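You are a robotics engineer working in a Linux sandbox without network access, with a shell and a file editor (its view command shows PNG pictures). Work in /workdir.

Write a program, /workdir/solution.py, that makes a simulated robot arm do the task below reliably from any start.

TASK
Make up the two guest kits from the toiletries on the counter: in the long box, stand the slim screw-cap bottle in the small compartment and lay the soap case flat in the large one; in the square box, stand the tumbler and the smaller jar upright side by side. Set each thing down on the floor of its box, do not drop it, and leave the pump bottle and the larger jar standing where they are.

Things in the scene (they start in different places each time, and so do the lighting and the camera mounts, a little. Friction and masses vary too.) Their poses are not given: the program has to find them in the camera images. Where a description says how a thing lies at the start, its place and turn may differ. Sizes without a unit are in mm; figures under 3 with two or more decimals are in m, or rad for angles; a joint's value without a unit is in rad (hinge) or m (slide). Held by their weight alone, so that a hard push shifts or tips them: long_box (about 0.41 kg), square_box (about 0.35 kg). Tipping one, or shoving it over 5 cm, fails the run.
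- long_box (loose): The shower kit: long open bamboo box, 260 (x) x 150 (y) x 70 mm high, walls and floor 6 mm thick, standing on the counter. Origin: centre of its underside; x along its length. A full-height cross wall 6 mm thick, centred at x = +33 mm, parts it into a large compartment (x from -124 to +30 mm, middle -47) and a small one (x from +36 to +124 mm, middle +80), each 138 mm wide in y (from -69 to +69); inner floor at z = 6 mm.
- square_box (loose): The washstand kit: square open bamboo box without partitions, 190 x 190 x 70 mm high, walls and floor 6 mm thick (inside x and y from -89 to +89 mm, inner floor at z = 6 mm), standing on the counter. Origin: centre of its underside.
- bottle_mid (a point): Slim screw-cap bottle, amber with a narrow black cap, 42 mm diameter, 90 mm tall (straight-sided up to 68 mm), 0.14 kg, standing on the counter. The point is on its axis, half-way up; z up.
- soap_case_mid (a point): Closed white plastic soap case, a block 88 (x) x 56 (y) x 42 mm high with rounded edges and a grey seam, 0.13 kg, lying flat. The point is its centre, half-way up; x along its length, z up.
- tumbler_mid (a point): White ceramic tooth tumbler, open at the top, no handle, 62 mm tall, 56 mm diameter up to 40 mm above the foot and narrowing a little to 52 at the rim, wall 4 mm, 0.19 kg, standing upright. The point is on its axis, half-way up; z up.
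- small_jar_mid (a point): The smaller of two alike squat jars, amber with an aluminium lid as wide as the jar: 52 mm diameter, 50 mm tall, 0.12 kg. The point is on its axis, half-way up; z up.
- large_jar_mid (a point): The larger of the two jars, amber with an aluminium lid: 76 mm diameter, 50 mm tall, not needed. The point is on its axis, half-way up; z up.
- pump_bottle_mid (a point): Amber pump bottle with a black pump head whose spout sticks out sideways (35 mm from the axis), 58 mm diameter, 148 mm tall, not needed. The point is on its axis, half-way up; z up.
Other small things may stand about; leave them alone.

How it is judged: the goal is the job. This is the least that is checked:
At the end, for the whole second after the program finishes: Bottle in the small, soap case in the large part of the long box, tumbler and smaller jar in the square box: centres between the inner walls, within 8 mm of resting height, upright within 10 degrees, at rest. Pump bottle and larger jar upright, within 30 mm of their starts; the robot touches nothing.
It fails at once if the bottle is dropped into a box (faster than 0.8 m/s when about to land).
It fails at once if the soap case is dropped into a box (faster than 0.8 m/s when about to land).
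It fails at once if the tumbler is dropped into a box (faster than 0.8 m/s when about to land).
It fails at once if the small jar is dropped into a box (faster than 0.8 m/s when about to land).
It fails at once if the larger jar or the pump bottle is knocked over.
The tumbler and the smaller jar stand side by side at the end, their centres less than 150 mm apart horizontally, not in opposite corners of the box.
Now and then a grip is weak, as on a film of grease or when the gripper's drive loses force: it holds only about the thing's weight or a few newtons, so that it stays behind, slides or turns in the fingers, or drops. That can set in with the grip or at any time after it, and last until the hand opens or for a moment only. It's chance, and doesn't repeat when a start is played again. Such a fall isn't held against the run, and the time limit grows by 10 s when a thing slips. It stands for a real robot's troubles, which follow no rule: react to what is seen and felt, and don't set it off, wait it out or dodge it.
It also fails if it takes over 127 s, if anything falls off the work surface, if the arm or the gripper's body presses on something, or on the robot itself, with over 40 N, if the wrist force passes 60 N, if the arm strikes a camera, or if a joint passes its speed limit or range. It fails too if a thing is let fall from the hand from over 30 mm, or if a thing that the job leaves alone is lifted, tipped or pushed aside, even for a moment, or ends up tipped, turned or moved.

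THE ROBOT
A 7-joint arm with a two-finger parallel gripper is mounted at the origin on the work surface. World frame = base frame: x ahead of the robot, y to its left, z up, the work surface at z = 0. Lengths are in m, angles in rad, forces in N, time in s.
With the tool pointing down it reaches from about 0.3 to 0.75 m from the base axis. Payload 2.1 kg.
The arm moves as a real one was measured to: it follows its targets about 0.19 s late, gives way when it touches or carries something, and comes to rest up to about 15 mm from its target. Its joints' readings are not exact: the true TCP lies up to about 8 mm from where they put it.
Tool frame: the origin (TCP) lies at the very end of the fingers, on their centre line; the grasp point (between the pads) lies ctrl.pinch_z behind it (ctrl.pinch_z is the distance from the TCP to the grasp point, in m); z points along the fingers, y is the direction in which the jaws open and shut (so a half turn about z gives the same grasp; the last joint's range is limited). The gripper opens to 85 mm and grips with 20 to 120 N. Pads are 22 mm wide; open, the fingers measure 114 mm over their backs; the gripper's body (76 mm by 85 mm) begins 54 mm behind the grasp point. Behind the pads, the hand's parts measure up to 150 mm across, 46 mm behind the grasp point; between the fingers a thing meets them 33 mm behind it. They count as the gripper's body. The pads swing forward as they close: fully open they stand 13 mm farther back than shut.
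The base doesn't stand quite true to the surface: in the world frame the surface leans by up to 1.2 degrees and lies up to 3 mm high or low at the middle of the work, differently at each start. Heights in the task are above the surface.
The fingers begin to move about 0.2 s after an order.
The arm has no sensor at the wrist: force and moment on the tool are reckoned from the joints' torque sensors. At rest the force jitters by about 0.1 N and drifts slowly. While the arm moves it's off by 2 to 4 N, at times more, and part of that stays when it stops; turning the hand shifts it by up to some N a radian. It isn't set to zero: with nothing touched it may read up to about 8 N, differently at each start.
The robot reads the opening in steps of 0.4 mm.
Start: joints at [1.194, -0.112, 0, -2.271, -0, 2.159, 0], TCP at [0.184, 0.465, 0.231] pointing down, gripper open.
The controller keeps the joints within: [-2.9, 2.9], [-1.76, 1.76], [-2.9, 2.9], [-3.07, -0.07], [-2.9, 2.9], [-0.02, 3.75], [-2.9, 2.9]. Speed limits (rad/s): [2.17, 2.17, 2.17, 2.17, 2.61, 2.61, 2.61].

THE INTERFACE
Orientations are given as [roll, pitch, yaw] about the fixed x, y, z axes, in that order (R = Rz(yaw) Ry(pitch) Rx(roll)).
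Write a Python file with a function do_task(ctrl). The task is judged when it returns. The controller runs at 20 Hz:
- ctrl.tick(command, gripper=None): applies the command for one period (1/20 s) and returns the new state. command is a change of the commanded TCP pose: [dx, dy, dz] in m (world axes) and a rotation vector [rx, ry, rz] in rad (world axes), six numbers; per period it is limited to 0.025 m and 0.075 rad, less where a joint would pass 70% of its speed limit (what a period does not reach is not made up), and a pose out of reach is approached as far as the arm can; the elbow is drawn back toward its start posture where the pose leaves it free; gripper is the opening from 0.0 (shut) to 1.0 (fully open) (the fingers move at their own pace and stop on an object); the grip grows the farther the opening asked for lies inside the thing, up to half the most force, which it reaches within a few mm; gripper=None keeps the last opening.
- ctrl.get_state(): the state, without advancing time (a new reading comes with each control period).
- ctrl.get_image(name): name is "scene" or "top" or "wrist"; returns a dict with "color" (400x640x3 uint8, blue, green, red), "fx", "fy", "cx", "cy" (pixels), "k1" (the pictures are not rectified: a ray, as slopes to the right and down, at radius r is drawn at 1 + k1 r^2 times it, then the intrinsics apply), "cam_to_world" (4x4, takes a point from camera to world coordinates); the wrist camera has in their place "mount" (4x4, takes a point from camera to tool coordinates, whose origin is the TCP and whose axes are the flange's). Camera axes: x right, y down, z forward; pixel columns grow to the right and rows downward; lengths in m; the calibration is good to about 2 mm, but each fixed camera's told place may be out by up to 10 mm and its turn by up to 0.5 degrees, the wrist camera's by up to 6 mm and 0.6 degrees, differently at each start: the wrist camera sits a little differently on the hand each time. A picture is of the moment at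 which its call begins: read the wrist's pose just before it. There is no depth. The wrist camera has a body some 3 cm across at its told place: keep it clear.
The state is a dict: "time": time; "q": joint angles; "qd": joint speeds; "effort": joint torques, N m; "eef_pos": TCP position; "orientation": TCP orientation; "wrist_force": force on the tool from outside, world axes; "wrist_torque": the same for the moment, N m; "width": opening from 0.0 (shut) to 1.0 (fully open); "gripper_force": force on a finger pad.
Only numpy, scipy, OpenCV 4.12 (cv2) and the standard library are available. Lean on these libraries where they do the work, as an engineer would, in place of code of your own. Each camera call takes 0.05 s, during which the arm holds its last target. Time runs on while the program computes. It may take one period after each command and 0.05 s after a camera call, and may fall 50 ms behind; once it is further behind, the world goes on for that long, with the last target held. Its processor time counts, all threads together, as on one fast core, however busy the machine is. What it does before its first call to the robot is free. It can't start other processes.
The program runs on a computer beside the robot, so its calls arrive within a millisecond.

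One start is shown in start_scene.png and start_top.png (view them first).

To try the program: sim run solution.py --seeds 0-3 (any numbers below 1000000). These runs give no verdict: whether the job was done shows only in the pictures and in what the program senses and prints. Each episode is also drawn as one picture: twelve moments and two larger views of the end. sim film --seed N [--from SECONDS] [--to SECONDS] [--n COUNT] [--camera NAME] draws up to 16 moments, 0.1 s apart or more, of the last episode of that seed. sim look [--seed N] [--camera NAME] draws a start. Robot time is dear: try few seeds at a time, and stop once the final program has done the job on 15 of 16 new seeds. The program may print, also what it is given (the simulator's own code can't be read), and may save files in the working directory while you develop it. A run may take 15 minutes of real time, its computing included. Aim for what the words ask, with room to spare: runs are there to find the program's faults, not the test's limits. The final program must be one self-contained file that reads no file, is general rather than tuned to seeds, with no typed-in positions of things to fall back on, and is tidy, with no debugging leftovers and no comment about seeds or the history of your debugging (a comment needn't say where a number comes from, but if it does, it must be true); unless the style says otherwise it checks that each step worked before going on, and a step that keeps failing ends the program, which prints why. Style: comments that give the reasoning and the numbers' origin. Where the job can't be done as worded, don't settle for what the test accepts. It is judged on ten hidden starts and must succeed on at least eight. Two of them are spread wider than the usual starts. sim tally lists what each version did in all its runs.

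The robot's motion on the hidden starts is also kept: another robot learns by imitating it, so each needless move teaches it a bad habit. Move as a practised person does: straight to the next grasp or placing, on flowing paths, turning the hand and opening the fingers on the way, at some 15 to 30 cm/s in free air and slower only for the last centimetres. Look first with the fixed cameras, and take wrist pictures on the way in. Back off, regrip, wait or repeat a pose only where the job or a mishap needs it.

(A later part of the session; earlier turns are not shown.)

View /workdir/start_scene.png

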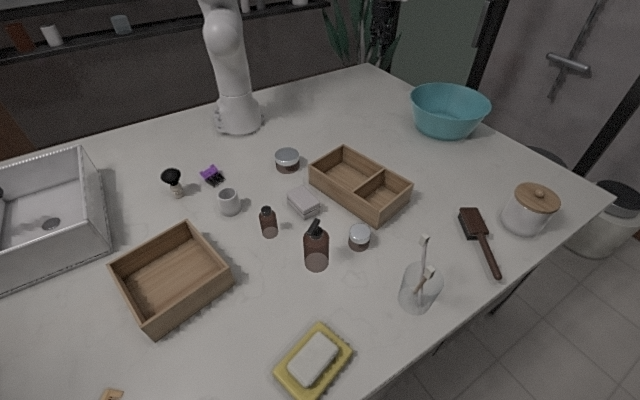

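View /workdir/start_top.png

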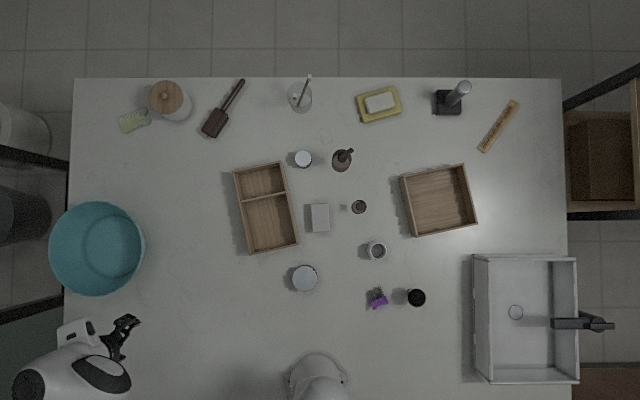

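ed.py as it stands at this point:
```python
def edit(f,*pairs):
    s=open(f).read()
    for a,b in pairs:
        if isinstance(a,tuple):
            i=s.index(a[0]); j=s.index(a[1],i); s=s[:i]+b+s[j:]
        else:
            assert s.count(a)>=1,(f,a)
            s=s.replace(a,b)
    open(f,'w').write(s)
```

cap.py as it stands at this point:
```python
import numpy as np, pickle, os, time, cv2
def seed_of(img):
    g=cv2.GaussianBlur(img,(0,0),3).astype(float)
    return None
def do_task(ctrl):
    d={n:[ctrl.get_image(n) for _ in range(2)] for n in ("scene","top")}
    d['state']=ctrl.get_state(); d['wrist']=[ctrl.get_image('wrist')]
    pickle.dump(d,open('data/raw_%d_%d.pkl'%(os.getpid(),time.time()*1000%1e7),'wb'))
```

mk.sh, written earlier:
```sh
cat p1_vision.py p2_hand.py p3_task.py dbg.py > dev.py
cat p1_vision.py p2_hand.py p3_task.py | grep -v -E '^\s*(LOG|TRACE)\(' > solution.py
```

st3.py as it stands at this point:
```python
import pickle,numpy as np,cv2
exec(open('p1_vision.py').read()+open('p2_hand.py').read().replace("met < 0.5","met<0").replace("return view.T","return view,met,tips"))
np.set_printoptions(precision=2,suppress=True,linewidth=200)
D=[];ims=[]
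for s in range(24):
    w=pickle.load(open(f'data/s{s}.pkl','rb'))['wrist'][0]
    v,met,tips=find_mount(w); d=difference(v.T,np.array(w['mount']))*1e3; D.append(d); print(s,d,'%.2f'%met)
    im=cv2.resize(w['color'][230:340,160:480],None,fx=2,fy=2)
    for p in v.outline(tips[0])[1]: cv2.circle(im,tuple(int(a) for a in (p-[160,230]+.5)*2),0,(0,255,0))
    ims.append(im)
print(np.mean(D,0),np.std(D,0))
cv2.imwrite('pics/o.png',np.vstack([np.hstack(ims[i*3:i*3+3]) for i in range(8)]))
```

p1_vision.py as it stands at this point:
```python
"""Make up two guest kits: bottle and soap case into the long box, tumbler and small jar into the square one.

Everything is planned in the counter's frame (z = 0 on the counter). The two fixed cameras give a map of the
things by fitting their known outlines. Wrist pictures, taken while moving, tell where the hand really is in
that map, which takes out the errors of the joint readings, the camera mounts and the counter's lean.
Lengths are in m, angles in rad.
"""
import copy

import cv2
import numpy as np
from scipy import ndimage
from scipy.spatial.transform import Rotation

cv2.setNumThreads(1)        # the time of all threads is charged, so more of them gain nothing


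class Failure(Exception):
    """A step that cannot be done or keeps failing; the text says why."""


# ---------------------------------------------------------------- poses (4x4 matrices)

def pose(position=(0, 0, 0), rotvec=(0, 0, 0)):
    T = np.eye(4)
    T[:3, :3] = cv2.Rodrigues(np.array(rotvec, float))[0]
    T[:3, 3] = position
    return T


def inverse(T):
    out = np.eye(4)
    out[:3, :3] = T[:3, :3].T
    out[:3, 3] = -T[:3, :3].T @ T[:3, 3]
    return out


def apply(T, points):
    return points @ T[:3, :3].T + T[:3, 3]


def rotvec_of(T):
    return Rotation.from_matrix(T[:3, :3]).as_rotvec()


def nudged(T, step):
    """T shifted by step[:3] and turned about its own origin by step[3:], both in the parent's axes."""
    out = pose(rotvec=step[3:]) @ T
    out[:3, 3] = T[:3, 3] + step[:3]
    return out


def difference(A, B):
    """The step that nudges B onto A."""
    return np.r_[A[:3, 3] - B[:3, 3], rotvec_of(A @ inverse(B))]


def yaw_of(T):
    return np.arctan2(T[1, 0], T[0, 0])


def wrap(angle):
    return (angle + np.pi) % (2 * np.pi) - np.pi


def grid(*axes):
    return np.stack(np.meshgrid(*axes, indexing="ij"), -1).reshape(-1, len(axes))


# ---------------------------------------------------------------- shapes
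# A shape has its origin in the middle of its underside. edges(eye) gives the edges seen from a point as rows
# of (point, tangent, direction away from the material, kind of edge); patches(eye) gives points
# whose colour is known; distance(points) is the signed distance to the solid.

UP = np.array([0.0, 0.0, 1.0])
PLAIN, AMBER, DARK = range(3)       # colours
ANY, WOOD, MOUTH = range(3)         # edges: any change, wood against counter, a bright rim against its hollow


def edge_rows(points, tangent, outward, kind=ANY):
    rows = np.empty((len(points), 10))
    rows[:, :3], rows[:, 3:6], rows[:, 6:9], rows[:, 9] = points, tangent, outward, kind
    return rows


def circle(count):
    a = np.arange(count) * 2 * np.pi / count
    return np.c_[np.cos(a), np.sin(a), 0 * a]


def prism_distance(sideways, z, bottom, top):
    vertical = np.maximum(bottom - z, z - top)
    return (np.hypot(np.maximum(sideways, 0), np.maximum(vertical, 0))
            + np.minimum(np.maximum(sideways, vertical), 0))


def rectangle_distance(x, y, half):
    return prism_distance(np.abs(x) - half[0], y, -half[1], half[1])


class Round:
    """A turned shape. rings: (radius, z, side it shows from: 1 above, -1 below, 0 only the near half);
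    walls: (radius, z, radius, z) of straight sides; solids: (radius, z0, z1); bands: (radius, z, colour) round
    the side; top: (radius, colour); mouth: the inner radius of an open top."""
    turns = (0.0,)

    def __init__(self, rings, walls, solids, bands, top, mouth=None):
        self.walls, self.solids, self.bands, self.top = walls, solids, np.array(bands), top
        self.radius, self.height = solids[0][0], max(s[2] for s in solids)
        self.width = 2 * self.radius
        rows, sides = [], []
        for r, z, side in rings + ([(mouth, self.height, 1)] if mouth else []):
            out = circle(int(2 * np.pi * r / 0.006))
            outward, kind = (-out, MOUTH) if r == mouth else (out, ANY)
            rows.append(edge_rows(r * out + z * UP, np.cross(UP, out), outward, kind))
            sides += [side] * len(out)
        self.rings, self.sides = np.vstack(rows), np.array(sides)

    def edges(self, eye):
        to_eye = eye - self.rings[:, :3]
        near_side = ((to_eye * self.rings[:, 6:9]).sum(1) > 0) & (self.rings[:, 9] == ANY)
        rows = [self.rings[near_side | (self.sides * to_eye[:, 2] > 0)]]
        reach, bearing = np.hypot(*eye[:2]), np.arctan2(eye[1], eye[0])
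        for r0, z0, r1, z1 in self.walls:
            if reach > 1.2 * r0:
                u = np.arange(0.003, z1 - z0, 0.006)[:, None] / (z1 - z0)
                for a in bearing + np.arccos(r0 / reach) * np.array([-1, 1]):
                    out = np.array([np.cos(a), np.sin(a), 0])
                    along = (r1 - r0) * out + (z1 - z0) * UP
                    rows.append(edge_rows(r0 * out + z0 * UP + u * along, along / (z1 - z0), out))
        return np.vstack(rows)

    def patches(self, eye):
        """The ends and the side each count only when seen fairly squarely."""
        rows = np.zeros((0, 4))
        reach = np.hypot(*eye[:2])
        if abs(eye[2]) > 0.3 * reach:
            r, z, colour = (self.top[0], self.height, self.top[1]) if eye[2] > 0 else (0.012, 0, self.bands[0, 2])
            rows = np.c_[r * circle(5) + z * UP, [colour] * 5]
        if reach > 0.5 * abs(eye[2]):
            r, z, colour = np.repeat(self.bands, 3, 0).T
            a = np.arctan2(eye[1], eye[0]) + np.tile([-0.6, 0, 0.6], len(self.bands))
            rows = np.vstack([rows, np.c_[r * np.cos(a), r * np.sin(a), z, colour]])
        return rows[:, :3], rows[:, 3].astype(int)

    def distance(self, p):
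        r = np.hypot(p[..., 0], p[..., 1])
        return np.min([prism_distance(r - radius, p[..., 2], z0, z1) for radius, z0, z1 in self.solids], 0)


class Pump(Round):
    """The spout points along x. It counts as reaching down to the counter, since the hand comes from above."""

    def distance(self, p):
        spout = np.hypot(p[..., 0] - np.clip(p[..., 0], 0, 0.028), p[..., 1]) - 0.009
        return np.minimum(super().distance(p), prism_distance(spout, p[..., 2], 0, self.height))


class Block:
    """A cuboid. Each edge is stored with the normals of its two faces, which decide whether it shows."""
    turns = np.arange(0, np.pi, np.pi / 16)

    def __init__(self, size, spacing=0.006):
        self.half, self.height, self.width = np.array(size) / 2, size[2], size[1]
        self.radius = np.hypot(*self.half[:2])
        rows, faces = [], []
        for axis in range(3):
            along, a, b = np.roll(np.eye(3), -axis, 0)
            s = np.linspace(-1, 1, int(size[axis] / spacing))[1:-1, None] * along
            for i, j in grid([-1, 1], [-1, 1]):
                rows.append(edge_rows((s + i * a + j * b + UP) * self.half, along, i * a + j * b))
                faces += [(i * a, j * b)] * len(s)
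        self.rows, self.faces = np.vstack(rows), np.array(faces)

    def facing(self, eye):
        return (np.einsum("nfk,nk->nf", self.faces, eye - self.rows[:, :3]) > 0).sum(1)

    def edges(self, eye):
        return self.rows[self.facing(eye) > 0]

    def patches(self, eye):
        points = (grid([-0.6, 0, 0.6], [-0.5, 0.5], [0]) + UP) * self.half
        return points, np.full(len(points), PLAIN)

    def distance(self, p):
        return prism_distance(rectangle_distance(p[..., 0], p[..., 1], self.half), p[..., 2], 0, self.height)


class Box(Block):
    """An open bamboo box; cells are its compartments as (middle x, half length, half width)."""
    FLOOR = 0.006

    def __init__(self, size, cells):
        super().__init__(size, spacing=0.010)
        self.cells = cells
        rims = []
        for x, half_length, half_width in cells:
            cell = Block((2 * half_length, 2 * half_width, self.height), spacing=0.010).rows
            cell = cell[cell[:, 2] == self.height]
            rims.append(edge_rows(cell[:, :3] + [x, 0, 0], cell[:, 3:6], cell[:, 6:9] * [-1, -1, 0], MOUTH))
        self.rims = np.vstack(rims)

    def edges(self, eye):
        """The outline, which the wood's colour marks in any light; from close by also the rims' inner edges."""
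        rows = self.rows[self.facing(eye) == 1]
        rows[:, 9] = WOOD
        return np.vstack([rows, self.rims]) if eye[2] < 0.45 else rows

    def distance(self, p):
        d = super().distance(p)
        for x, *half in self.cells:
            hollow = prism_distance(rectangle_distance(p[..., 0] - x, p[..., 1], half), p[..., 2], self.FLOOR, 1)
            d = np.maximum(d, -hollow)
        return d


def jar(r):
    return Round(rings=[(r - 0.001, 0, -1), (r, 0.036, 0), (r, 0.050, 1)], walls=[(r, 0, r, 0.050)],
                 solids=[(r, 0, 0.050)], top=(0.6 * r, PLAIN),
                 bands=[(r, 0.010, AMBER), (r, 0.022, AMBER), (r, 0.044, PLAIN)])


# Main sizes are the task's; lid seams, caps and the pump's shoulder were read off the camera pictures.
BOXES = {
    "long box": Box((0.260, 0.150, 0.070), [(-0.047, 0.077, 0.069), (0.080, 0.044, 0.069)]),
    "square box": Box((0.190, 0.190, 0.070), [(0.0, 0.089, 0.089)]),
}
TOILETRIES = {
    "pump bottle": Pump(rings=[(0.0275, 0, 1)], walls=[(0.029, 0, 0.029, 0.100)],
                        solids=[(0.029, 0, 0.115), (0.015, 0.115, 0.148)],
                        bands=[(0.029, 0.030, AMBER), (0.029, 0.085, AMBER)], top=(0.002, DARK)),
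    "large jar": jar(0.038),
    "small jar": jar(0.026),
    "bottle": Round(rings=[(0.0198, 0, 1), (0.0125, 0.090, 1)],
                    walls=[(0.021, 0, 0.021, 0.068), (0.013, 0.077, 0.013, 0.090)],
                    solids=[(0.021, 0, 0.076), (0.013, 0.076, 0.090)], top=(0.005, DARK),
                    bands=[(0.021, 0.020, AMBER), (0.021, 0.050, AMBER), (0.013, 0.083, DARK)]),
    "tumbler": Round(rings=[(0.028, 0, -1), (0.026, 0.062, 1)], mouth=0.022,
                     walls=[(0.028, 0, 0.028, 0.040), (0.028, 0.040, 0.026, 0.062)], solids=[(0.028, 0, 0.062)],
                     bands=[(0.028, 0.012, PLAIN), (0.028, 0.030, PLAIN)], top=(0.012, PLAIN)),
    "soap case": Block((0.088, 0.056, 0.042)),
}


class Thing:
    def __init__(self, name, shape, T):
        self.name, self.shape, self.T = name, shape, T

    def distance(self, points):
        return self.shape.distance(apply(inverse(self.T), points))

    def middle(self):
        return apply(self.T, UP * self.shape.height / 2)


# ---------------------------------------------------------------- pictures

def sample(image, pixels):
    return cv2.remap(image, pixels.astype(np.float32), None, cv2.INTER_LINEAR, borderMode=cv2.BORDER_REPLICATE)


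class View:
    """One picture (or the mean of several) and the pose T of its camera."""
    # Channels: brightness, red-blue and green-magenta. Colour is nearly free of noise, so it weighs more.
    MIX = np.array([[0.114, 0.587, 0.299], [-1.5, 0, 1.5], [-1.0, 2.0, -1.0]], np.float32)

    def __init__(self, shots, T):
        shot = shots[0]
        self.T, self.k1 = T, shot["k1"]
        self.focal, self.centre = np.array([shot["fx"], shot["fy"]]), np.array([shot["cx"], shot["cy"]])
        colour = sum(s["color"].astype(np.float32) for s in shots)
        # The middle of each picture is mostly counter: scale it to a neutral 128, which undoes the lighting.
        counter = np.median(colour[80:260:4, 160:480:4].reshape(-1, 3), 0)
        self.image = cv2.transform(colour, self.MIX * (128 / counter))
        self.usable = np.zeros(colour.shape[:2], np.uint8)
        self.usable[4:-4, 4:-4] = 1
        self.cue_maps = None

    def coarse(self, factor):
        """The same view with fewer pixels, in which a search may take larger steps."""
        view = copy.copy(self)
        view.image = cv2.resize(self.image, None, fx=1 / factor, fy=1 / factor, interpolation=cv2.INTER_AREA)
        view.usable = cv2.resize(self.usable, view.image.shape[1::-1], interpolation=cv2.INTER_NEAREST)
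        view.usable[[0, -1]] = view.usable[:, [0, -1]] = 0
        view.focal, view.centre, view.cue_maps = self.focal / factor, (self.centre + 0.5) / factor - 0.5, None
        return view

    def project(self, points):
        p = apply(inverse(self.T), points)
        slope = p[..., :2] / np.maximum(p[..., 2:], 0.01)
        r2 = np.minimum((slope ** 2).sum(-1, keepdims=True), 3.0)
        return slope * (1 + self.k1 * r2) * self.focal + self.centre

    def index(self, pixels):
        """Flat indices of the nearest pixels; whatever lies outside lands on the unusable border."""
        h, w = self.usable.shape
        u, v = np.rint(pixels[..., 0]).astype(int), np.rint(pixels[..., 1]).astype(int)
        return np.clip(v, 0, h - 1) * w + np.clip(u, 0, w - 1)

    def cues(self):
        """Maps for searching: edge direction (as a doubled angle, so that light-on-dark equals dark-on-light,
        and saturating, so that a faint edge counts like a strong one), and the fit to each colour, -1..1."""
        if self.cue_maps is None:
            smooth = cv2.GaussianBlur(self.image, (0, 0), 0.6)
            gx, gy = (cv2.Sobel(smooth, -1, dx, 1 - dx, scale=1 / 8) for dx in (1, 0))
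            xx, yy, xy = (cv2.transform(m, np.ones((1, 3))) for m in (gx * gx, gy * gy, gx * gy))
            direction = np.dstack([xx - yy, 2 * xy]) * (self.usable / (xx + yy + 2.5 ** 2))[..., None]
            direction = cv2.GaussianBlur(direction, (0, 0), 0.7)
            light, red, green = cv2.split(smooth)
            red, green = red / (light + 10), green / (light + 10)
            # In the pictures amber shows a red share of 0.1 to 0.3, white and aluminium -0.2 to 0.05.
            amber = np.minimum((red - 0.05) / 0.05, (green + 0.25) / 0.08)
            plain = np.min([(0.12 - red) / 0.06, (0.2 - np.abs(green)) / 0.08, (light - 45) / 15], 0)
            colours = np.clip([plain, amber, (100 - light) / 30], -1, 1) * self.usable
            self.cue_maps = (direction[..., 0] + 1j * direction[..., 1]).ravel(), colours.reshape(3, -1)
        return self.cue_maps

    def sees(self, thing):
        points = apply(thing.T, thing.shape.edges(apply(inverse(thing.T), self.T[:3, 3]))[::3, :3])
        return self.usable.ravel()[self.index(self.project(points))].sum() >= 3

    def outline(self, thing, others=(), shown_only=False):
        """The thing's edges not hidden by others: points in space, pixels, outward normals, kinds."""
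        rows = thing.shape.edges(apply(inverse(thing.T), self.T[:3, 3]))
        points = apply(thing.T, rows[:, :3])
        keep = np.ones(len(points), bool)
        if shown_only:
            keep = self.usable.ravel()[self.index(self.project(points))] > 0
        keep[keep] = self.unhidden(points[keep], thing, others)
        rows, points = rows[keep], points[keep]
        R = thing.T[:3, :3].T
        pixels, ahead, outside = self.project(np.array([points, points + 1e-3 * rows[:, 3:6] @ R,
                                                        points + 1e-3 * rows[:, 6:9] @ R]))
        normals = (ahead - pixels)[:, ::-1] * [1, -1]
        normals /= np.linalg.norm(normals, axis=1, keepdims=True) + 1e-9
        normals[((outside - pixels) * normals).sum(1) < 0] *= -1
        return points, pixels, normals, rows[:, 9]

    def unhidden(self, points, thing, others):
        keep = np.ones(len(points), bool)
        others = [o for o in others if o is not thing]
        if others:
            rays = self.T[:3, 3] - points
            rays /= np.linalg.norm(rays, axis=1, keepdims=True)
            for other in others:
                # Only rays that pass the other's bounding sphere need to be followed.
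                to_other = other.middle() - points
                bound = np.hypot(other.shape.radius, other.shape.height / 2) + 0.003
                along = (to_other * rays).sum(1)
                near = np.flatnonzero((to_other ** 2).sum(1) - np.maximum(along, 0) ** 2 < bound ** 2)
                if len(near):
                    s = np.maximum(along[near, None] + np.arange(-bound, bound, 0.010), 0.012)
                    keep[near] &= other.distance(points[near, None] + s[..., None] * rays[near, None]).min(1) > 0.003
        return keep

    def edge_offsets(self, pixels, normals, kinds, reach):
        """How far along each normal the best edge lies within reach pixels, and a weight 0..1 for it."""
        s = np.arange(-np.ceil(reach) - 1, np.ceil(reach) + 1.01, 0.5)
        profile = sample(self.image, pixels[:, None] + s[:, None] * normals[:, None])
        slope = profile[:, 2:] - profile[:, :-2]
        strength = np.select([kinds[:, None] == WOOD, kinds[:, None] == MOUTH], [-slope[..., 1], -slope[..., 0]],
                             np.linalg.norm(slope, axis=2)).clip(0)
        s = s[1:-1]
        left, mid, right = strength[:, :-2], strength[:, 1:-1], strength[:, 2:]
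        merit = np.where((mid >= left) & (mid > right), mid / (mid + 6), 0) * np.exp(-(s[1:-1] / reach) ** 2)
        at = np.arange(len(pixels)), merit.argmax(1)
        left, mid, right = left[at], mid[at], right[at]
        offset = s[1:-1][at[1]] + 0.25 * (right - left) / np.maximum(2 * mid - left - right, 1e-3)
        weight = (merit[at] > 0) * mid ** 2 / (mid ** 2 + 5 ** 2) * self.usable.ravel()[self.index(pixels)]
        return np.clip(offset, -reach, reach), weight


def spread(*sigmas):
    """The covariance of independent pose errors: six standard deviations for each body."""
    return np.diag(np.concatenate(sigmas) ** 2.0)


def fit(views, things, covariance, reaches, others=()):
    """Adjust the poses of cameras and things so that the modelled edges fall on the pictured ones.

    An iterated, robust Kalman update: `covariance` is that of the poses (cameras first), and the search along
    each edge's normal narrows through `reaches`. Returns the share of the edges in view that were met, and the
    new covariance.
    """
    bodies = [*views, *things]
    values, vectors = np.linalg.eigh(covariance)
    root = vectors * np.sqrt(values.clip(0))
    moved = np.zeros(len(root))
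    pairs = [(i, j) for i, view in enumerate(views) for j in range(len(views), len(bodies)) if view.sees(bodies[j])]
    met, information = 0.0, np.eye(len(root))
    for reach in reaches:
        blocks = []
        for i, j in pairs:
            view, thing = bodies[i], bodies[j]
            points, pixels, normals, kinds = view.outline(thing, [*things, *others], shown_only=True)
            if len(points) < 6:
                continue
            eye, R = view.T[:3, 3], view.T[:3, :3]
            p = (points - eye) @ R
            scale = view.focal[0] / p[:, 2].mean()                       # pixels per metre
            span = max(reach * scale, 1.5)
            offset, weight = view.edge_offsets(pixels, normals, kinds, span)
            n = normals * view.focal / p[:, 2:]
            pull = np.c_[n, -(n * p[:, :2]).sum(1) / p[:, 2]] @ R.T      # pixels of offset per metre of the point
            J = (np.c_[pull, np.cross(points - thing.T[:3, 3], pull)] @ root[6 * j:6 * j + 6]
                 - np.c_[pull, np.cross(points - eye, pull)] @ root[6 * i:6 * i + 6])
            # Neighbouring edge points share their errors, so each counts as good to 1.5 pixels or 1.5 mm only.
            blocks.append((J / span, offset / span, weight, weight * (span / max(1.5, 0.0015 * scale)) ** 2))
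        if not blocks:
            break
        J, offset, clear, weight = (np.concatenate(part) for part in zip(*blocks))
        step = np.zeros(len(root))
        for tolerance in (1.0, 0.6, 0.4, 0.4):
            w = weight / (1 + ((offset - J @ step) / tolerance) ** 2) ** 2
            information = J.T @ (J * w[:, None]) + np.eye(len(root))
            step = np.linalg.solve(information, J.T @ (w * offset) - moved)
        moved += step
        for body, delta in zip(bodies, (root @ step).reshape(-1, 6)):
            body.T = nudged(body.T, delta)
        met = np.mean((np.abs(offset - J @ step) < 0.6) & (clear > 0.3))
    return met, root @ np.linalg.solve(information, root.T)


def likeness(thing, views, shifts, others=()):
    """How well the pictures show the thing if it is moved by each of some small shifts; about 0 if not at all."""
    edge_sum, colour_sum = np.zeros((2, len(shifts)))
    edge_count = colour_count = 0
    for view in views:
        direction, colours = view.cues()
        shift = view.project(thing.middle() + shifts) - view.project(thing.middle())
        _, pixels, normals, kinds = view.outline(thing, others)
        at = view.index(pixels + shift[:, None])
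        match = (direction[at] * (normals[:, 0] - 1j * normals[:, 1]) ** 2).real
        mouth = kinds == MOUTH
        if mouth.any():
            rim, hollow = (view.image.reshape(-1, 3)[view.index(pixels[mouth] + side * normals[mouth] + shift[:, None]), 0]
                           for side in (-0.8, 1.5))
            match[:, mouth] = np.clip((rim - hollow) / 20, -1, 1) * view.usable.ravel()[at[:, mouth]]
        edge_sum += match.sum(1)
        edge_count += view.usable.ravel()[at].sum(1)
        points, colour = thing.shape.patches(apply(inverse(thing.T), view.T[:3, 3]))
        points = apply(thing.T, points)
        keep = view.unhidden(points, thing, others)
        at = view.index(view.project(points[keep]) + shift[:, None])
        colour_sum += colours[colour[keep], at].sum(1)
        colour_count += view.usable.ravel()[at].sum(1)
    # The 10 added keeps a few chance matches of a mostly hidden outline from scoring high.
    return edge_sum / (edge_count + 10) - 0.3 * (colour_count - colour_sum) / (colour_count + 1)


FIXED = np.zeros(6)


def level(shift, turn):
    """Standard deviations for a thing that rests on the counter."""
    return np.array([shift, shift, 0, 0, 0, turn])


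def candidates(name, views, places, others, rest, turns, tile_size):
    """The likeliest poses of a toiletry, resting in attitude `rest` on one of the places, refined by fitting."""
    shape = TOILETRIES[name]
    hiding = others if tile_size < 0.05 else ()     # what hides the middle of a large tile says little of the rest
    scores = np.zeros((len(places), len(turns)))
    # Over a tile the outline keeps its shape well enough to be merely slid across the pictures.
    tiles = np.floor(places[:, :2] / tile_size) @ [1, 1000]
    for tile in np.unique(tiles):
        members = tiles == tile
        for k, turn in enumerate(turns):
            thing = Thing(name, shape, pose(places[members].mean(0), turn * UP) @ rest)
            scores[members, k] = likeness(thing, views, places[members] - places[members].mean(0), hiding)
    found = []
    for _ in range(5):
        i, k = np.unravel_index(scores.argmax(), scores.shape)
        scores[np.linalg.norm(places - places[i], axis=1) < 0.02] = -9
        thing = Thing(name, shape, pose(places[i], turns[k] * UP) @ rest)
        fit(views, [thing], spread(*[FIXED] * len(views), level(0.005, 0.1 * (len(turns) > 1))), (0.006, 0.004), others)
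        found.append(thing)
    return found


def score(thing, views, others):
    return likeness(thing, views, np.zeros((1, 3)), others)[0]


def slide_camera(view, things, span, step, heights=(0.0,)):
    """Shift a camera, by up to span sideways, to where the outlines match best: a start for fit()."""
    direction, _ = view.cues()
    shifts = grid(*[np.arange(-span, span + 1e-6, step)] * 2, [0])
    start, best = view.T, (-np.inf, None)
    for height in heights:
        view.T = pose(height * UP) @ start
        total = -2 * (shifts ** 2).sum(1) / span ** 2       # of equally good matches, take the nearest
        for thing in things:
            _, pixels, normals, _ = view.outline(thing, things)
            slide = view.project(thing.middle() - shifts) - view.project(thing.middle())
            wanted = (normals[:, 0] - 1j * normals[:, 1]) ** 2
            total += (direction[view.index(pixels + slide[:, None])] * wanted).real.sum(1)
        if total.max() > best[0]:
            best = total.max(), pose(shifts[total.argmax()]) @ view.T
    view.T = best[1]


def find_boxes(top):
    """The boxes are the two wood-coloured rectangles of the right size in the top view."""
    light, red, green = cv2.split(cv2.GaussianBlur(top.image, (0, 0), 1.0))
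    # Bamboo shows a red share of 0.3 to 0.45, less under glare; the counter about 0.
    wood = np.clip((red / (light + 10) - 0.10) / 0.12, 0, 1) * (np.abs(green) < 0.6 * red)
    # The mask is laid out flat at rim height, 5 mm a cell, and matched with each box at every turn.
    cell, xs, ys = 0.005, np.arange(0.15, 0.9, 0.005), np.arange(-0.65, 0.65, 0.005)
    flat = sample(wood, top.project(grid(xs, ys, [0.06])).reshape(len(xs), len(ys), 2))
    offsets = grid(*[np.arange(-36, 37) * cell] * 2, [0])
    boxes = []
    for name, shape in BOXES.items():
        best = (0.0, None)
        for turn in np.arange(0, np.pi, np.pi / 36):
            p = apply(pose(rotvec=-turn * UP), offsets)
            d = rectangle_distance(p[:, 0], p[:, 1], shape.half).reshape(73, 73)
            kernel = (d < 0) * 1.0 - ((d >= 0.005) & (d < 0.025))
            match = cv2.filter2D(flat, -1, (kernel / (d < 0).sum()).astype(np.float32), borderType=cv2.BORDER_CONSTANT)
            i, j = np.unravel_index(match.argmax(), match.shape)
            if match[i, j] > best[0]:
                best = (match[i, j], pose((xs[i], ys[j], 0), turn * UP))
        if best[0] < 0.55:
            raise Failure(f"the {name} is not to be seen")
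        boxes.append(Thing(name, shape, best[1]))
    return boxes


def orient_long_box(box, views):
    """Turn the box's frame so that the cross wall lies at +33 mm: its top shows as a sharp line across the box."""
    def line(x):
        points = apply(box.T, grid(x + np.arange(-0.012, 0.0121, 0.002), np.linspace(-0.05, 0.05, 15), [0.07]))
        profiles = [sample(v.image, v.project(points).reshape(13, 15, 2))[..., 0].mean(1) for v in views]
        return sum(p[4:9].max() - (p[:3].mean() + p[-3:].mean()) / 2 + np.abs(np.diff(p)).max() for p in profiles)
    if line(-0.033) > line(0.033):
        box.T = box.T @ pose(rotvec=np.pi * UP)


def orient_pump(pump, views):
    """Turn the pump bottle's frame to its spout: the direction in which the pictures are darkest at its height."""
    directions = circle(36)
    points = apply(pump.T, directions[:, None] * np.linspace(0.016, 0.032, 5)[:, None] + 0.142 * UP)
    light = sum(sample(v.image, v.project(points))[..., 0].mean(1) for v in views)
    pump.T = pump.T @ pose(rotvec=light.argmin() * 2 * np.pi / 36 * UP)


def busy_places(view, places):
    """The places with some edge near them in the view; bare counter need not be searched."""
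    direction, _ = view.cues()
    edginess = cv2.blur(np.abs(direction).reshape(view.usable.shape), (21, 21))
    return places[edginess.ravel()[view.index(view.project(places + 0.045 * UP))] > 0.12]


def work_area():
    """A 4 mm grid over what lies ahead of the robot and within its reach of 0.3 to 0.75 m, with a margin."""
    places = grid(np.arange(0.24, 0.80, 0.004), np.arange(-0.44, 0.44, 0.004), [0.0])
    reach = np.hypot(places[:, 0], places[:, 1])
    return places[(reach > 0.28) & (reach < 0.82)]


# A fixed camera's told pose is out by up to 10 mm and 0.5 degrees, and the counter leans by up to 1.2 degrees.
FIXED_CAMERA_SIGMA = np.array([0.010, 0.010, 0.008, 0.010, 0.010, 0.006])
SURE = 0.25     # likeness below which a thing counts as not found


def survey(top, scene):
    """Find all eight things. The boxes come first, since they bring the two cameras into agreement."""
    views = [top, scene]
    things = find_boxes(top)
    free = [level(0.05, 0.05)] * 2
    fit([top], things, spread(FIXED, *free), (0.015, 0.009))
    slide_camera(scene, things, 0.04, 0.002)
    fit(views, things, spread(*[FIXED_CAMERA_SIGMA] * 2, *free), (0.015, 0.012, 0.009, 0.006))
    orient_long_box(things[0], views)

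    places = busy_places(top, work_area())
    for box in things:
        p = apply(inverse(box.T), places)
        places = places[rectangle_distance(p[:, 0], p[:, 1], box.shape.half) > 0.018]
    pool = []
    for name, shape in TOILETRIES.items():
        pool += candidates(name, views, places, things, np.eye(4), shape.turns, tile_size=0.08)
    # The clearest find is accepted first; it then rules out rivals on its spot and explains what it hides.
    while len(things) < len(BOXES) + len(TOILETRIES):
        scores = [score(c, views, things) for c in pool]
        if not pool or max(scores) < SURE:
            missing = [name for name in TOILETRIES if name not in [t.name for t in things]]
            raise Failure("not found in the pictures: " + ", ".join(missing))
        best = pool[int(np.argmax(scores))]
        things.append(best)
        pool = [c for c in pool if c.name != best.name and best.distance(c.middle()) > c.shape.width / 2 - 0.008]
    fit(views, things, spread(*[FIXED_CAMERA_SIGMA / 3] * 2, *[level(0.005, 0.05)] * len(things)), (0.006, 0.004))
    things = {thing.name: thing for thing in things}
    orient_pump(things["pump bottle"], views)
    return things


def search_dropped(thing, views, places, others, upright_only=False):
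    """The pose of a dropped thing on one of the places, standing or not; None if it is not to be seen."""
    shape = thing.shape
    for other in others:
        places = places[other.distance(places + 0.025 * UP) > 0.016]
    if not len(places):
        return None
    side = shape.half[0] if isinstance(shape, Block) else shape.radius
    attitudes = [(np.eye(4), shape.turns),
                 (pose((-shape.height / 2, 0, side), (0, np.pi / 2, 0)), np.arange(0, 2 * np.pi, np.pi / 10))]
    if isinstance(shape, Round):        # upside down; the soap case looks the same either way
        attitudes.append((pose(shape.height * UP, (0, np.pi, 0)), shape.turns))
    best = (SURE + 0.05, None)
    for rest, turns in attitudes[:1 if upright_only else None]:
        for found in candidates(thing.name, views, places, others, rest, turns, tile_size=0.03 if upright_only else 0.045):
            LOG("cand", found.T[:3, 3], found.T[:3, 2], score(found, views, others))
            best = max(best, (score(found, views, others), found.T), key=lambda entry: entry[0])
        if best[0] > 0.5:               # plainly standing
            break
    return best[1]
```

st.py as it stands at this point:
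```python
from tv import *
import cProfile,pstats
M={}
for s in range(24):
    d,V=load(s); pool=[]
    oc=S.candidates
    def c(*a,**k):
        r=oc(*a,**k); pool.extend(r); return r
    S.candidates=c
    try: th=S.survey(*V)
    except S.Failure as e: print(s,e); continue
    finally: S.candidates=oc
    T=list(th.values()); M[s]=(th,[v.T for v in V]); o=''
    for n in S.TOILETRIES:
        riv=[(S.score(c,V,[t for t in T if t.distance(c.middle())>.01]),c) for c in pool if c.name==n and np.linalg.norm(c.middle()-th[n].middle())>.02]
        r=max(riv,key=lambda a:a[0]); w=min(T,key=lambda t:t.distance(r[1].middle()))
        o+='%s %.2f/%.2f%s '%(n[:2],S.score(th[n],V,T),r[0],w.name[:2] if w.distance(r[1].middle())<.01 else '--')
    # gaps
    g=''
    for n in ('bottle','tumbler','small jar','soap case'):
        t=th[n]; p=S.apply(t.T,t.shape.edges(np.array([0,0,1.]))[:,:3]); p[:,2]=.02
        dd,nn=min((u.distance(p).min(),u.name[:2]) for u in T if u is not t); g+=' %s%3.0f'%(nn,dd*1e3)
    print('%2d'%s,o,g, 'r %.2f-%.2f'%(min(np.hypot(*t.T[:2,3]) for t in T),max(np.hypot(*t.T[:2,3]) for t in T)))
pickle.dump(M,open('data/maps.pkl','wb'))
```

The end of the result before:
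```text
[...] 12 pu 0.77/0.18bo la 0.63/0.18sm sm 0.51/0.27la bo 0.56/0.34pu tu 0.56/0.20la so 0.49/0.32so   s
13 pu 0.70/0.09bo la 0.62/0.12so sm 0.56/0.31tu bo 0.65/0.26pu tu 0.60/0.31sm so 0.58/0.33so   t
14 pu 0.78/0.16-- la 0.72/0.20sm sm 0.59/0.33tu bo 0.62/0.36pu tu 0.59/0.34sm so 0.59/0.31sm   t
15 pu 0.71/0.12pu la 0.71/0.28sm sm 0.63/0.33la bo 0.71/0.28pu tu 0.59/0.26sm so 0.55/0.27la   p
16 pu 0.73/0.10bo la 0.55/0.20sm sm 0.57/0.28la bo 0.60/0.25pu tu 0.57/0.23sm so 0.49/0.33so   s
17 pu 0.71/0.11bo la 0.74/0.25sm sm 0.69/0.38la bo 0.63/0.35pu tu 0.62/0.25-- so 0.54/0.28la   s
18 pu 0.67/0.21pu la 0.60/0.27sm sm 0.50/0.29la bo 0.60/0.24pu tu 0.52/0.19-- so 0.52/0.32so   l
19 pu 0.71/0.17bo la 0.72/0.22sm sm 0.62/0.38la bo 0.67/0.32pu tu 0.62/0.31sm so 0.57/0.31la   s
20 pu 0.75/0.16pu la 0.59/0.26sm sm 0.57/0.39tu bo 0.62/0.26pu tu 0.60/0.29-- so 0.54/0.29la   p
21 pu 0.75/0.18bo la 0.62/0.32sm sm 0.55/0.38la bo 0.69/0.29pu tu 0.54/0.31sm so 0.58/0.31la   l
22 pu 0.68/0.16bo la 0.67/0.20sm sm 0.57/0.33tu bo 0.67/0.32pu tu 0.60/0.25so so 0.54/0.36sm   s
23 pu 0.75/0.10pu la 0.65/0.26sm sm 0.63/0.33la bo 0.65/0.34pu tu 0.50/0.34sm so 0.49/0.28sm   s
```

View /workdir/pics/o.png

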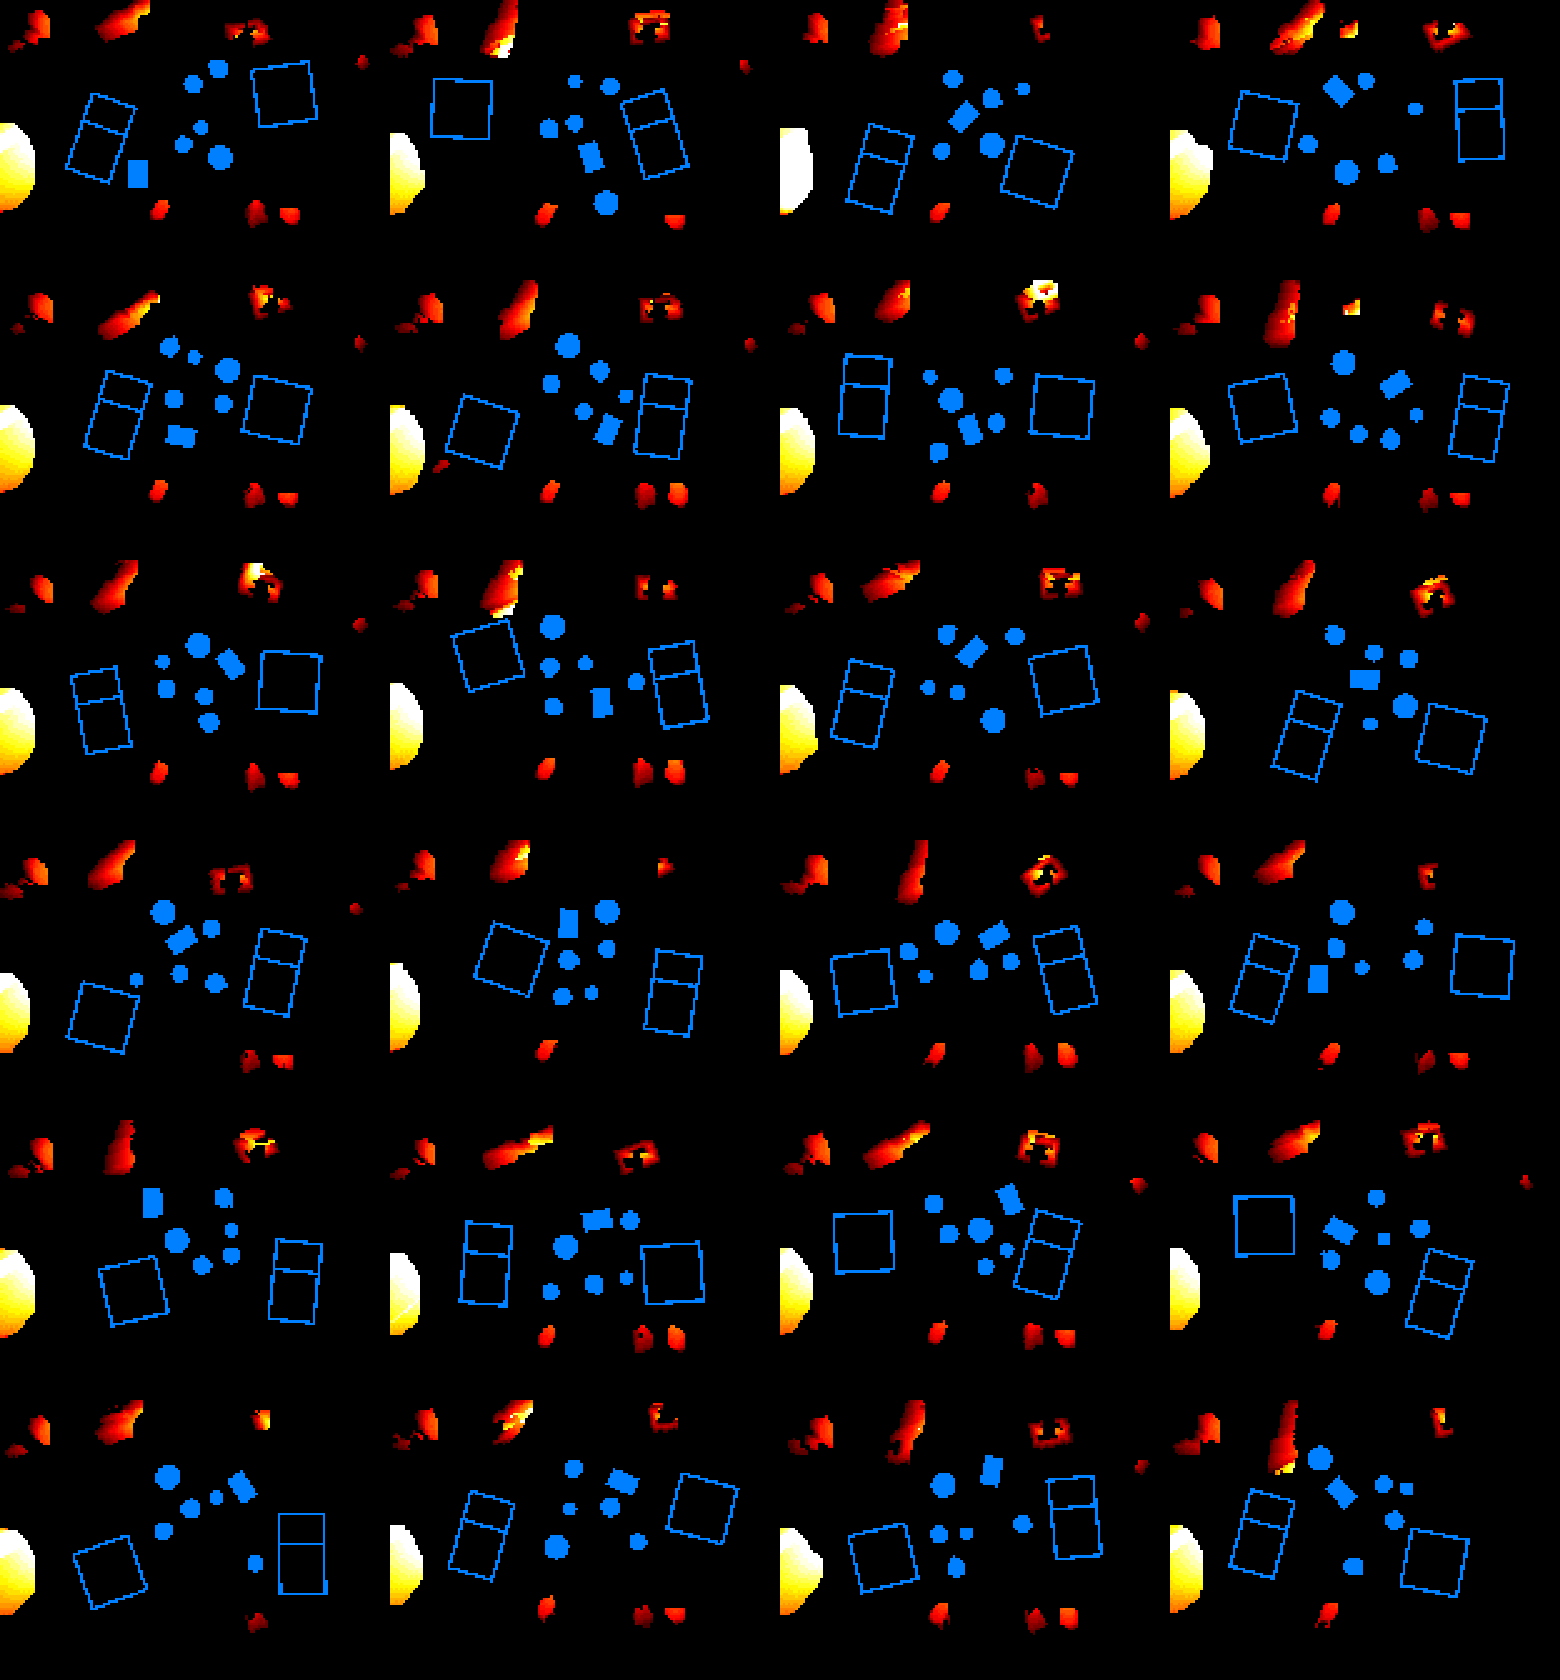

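```bash
cd /workdir; python3 - <<'E'
from ed import edit
edit('p1_vision.py',
("PLAIN, AMBER, DARK = range(3)       # colours","PLAIN, LIT, AMBER, DARK = range(4)  # colours: white or metal, the same facing the light, amber, black"),
("top=(0.6 * r, PLAIN)","top=(0.6 * r, LIT)"),("np.full(len(points), PLAIN)","np.full(len(points), LIT)"),
("colours = np.clip([plain, amber,","colours = np.clip([plain, np.minimum(plain, (light - 82) / 15), amber,"),("colours.reshape(3, -1)","colours.reshape(4, -1)"))
E
sh mk.sh; sim run cap.py --seeds 100-139 | grep -c ran; i=24; for f in data/raw_*; do mv $f data/s$i.pkl; i=$((i+1)); done; sed -i 's/for s in range(24):/for s in eval(sys.argv[1]):/; s/^pickle.dump.*//' st.py; export OMP_NUM_THREADS=1; for k in 0 1 2 3; do python3 st.py "range($k*16,$k*16+16)" > a$k.txt & done; wait; cat a0.txt a1.txt a2.txt a3.txt | cut -c1-140
```

```text
40
 0 pu 0.63/0.06bo la 0.69/0.30tu sm 0.64/0.32la bo 0.59/0.19pu tu 0.63/0.15-- so 0.47/0.36sm   sm 32 pu 42 bo 31 lo 37 r 0.43-0.73
 1 pu 0.59/0.14pu la 0.59/0.19sm sm 0.54/0.36la bo 0.61/0.33pu tu 0.60/0.46-- so 0.55/0.29sm   tu 69 lo 35 pu 29 sm 49 r 0.30-0.71
 2 pu 0.66/0.04pu la 0.63/0.24sm sm 0.60/0.24so bo 0.64/0.28pu tu 0.59/0.20so so 0.66/0.33so   pu 59 so 58 so 55 pu 32 r 0.44-0.69
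 3 pu 0.75/0.09-- la 0.61/0.15sm sm 0.46/0.28la bo 0.62/0.39pu tu 0.52/0.26-- so 0.51/0.25so   lo110 sq 32 so 31 sm 31 r 0.40-0.69
 4 pu 0.76/0.14pu la 0.69/0.19so sm 0.61/0.31la bo 0.63/0.25pu tu 0.59/0.24-- so 0.63/0.30--   pu 37 lo 56 la 45 tu 57 r 0.44-0.73
 5 pu 0.69/0.11bo la 0.66/0.33sm sm 0.52/0.33la bo 0.59/0.25pu tu 0.64/0.27-- so 0.65/0.33so   lo 30 la 70 so 40 sm 40 r 0.47-0.73
 6 pu 0.72/0.36pu la 0.57/0.24sm sm 0.59/0.27la bo 0.60/0.31pu tu 0.56/0.23sm so 0.48/0.22--   la 42 so 33 sq 77 la 30 r 0.41-0.67
 7 pu 0.76/0.27pu la 0.65/0.15sm sm 0.55/0.27la bo 0.62/0.32pu tu 0.58/0.29-- so 0.55/0.32so   pu 68 sm 52 pu 50 bo 68 r 0.44-0.68
 8 pu 0.75/0.19bo la 0.66/0.11so sm 0.53/0.25la bo 0.62/0.34pu tu 0.61/0.32-- so 0.54/0.30--   tu 40 bo 41 pu 29 la 33 r 0.43-0.67
 9 pu 0.62/0.17bo la 0.69/0.27sm sm 0.59/0.34la bo 0.65/0.27pu tu 0.64/0.30-- so 0.60/0.34so   pu 64 pu 68 lo 29 sm 64 r 0.48-0.74
10 pu 0.67/0.04-- la 0.62/0.16sm sm 0.53/0.32tu bo 0.43/0.25-- tu 0.67/0.35-- so 0.61/0.40so   sm 51 sq 54 bo 49 pu 40 r 0.43-0.71
11 pu 0.75/0.11bo la 0.62/0.10-- sm 0.48/0.33la bo 0.75/0.29pu tu 0.60/0.27-- so 0.55/0.31la   la 68 sm 59 so 33 sm 33 r 0.42-0.71
12 pu 0.77/0.18bo la 0.63/0.18sm sm 0.51/0.27la bo 0.56/0.34pu tu 0.56/0.20la so 0.49/0.31so   sq 31 so 31 so 35 tu 29 r 0.48-0.72
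13 pu 0.70/0.09bo la 0.62/0.12so sm 0.56/0.24la bo 0.65/0.26pu tu 0.60/0.31sm so 0.58/0.33so   tu 47 bo 48 la 56 sq 39 r 0.45-0.72
14 pu 0.78/0.16-- la 0.71/0.19so sm 0.59/0.29la bo 0.62/0.36pu tu 0.59/0.34sm so 0.59/0.29--   tu 47 sq 37 so 44 pu 40 r 0.52-0.65
15 pu 0.71/0.13pu la 0.69/0.24sm sm 0.63/0.28la bo 0.71/0.28pu tu 0.59/0.27sm so 0.38/0.26la   pu 55 sm 58 tu 56 pu 34 r 0.52-0.71
16 pu 0.73/0.10bo la 0.55/0.16sm sm 0.57/0.28la bo 0.60/0.25pu tu 0.57/0.23sm so 0.49/0.33so   sm 34 sm 46 bo 33 la 59 r 0.44-0.70
17 pu 0.71/0.11bo la 0.74/0.25sm sm 0.69/0.38la bo 0.63/0.35pu tu 0.62/0.25-- so 0.54/0.26la   sq 34 so 33 pu 87 tu 31 r 0.41-0.64
18 pu 0.67/0.21pu la 0.60/0.27sm sm 0.50/0.29la bo 0.60/0.24pu tu 0.52/0.19-- so 0.52/0.32so   lo 33 pu 53 bo 42 lo 44 r 0.47-0.70
19 pu 0.71/0.17bo la 0.72/0.21sm sm 0.62/0.38la bo 0.67/0.32pu tu 0.62/0.31sm so 0.57/0.27la   so 72 lo 42 bo 87 pu 39 r 0.42-0.69
20 pu 0.75/0.16pu la 0.59/0.26sm sm 0.57/0.28la bo 0.62/0.25pu tu 0.61/0.28-- so 0.54/0.28la   pu 38 pu 60 lo 49 bo 39 r 0.46-0.70
21 pu 0.75/0.18bo la 0.56/0.29sm sm 0.50/0.35la bo 0.69/0.29pu tu 0.54/0.31sm so 0.58/0.27la   la 70 bo 83 sq 72 pu 26 r 0.48-0.72
22 pu 0.68/0.16bo la 0.67/0.20sm sm 0.57/0.23la bo 0.67/0.32pu tu 0.60/0.25so so 0.54/0.33so   sm 42 lo 67 bo 41 la 82 r 0.41-0.72
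23 pu 0.75/0.10pu la 0.65/0.23sm sm 0.63/0.33la bo 0.65/0.34pu tu 0.50/0.34sm so 0.49/0.23--   sm 30 sq 32 bo 29 la 46 r 0.41-0.77
24 pu 0.76/0.21bo la 0.69/0.30sm sm 0.67/0.33la bo 0.61/0.40pu tu 0.65/0.33-- so 0.64/0.23--   sm 56 lo 65 bo 55 pu 60 r 0.43-0.68
25 pu 0.72/0.32bo la 0.68/0.21-- sm 0.59/0.29la bo 0.60/0.25-- tu 0.58/0.27-- so 0.64/0.28--   sq110 sm 64 pu 33 la 47 r 0.40-0.71
26 pu 0.72/0.17pu la 0.67/0.21so sm 0.57/0.34la bo 0.65/0.31pu tu 0.62/0.26sm so 0.62/0.22--   so 33 sm 48 tu 46 bo 33 r 0.41-0.68
27 pu 0.70/0.14pu la 0.69/0.19sm sm 0.60/0.43la bo 0.66/0.30pu tu 0.61/0.22so so 0.53/0.29la   so 40 pu 58 lo 30 sm 30 r 0.33-0.69
28 pu 0.76/0.25pu la 0.69/0.16la sm 0.64/0.36la bo 0.61/0.33pu tu 0.59/0.30so so 0.64/0.40so   la 85 la 38 tu 47 lo 38 r 0.43-0.72
29 pu 0.65/0.14bo la 0.59/0.18sm sm 0.60/0.19la bo 0.57/0.26pu tu 0.56/0.36sm so 0.56/0.26--   pu 30 pu 32 sq 72 bo 41 r 0.47-0.72
30 pu 0.74/0.25bo la 0.63/0.24sm sm 0.62/0.33la bo 0.64/0.39pu tu 0.65/0.19sm so 0.56/0.33so   tu 35 bo 36 bo 65 lo 45 r 0.41-0.66
31 pu 0.76/0.05bo la 0.64/0.16sm sm 0.66/0.30la bo 0.67/0.36pu tu 0.54/0.23sm so 0.56/0.29--   la 66 sm 67 la 59 tu 97 r 0.44-0.70
32 pu 0.74/0.26bo la 0.70/0.25sm sm 0.65/0.35la bo 0.63/0.34pu tu 0.58/0.23la so 0.61/0.30so   pu 42 sm 40 tu 38 pu 46 r 0.47-0.75
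33 pu 0.61/0.10bo la 0.76/0.25sm sm 0.64/0.41la bo 0.43/0.32pu tu 0.61/0.24-- so 0.58/0.39so   so 60 sq120 pu 34 bo 61 r 0.39-0.70
34 pu 0.72/0.14pu la 0.63/0.23so sm 0.56/0.25la bo 0.64/0.32pu tu 0.65/0.36-- so 0.52/0.25la   lo 89 sq 48 la 34 sq 34 r 0.45-0.70
35 pu 0.63/0.39bo la 0.69/0.22sm sm 0.63/0.30la bo 0.54/0.35pu tu 0.63/0.20sm so 0.49/0.31--   pu 28 sq 96 la 29 sm 51 r 0.43-0.69
36 pu 0.70/0.20pu la 0.62/0.16so sm 0.52/0.30la bo 0.66/0.29pu tu 0.64/0.27sm so 0.65/0.31sm   pu 30 lo 62 bo 56 pu 31 r 0.39-0.67
37 pu 0.67/0.11-- la 0.63/0.19sm sm 0.61/0.27la bo 0.63/0.29pu tu 0.58/0.30sm so 0.58/0.26la   sm 65 pu 99 bo 63 sm 76 r 0.43-0.74
38 pu 0.70/0.05-- la 0.67/0.24so sm 0.62/0.28la bo 0.57/0.33pu tu 0.66/0.32sm so 0.64/0.36so   la 36 pu 51 lo 42 pu 40 r 0.49-0.70
39 pu 0.72/0.10bo la 0.61/0.35sm sm 0.56/0.30la bo 0.60/0.23-- tu 0.65/0.36-- so 0.57/0.34tu   lo 52 so124 pu 36 sm 43 r 0.44-0.70
40 pu 0.76/0.12-- la 0.64/0.27sm sm 0.63/0.33la bo 0.53/0.31pu tu 0.58/0.19sm so 0.56/0.25la   pu 28 lo 49 so 62 la 29 r 0.38-0.72
41 pu 0.77/0.11bo la 0.70/0.15so sm 0.61/0.39la bo 0.64/0.34pu tu 0.65/0.23-- so 0.59/0.17la   sm 31 la 36 bo 30 pu 94 r 0.42-0.65
42 pu 0.76/0.36pu la 0.51/0.21sm sm 0.59/0.35la bo 0.63/0.30pu tu 0.60/0.22tu so 0.59/0.25so   la 54 sm 54 tu 52 pu 33 r 0.41-0.68
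43 pu 0.71/0.08bo la 0.67/0.22sm sm 0.69/0.31la bo 0.62/0.24pu tu 0.60/0.36sm so 0.58/0.34so   la 37 bo 51 pu 57 la 65 r 0.51-0.70
44 pu 0.76/0.13bo la 0.59/0.18sm sm 0.47/0.25-- bo 0.61/0.33pu tu 0.54/0.28-- so 0.53/0.18--   tu 35 bo 35 la 34 pu 42 r 0.44-0.71
45 pu 0.74/0.15pu la 0.73/0.30sm sm 0.57/0.30la bo 0.54/0.29pu tu 0.57/0.25la so 0.65/0.31la   sq 50 pu 31 so106 pu 59 r 0.45-0.72
46 pu 0.73/0.14bo la 0.60/0.16sm sm 0.50/0.30la bo 0.64/0.26pu tu 0.58/0.26-- so 0.53/0.30so   so 46 sq 34 tu 47 la 41 r 0.40-0.70
47 pu 0.71/0.19bo la 0.56/0.21sm sm 0.63/0.22la bo 0.64/0.35pu tu 0.57/0.28-- so 0.55/0.26sm   lo 33 sm 34 tu 32 sq 42 r 0.41-0.71
48 pu 0.67/0.28pu la 0.73/0.23sm sm 0.68/0.33la bo 0.72/0.33pu tu 0.65/0.20la so 0.63/0.27--   tu 32 bo 33 la 36 lo 36 r 0.43-0.77
49 pu 0.78/0.10bo la 0.67/0.23sm sm 0.58/0.28la bo 0.62/0.30pu tu 0.49/0.28-- so 0.56/0.27la   sq 37 pu 42 so 89 lo 35 r 0.44-0.72
50 pu 0.75/0.19pu la 0.61/0.13sm sm 0.52/0.24la bo 0.62/0.34pu tu 0.54/0.30-- so 0.53/0.26--   so 34 la 65 so 57 bo 32 r 0.44-0.68
51 not found in the pictures: pump bottle
52 pu 0.69/0.15bo la 0.67/0.22sm sm 0.66/0.40la bo 0.61/0.36pu tu 0.70/0.35-- so 0.45/0.33tu   la 33 sm 46 so 32 sm 31 r 0.37-0.67
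53 pu 0.70/0.12bo la 0.67/0.18-- sm 0.58/0.26la bo 0.66/0.31pu tu 0.63/0.28sm so 0.57/0.16--   pu 54 pu 63 so 30 sm 30 r 0.43-0.68
54 pu 0.59/0.20pu la 0.70/0.18so sm 0.59/0.25la bo 0.63/0.29pu tu 0.63/0.24-- so 0.61/0.34so   sq 32 la 31 tu121 sq 39 r 0.44-0.70
55 pu 0.72/0.14bo la 0.56/0.17sm sm 0.54/0.27la bo 0.61/0.28pu tu 0.69/0.17sm so 0.56/0.24la   la 33 so 45 so 77 tu 43 r 0.45-0.72
56 pu 0.73/0.21pu la 0.72/0.23sm sm 0.63/0.37la bo 0.64/0.33-- tu 0.63/0.24sm so 0.54/0.28so   sq122 sm 45 tu 43 la 33 r 0.43-0.70
57 pu 0.76/0.22bo la 0.67/0.35so sm 0.64/0.27so bo 0.72/0.28pu tu 0.54/0.25la so 0.55/0.54--   tu114 pu 31 sq 57 la134 r 0.42-0.81
58 pu 0.75/0.18bo la 0.71/0.18so sm 0.58/0.36la bo 0.67/0.32pu tu 0.59/0.26-- so 0.58/0.26la   tu 54 bo 54 lo 31 bo 79 r 0.41-0.70
59 pu 0.74/0.11pu la 0.66/0.18sm sm 0.63/0.29la bo 0.62/0.38pu tu 0.51/0.29so so 0.60/0.30so   so 44 pu 32 bo 84 bo 46 r 0.49-0.73
60 not found in the pictures: pump bottle
61 pu 0.61/0.13bo la 0.60/0.27sm sm 0.61/0.27la bo 0.68/0.16pu tu 0.55/0.26sm so 0.55/0.21--   tu 47 bo 48 lo 61 bo 57 r 0.42-0.68
62 pu 0.76/0.19bo la 0.63/0.20sm sm 0.55/0.27la bo 0.70/0.31pu tu 0.56/0.28sm so 0.49/0.29la   la 53 lo137 la 52 la 59 r 0.48-0.71
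63 pu 0.69/0.09-- la 0.64/0.22sm sm 0.60/0.26la bo 0.63/0.32pu tu 0.53/0.32sm so 0.49/0.26la   pu 51 la 38 sq 46 la 48 r 0.45-0.70
```

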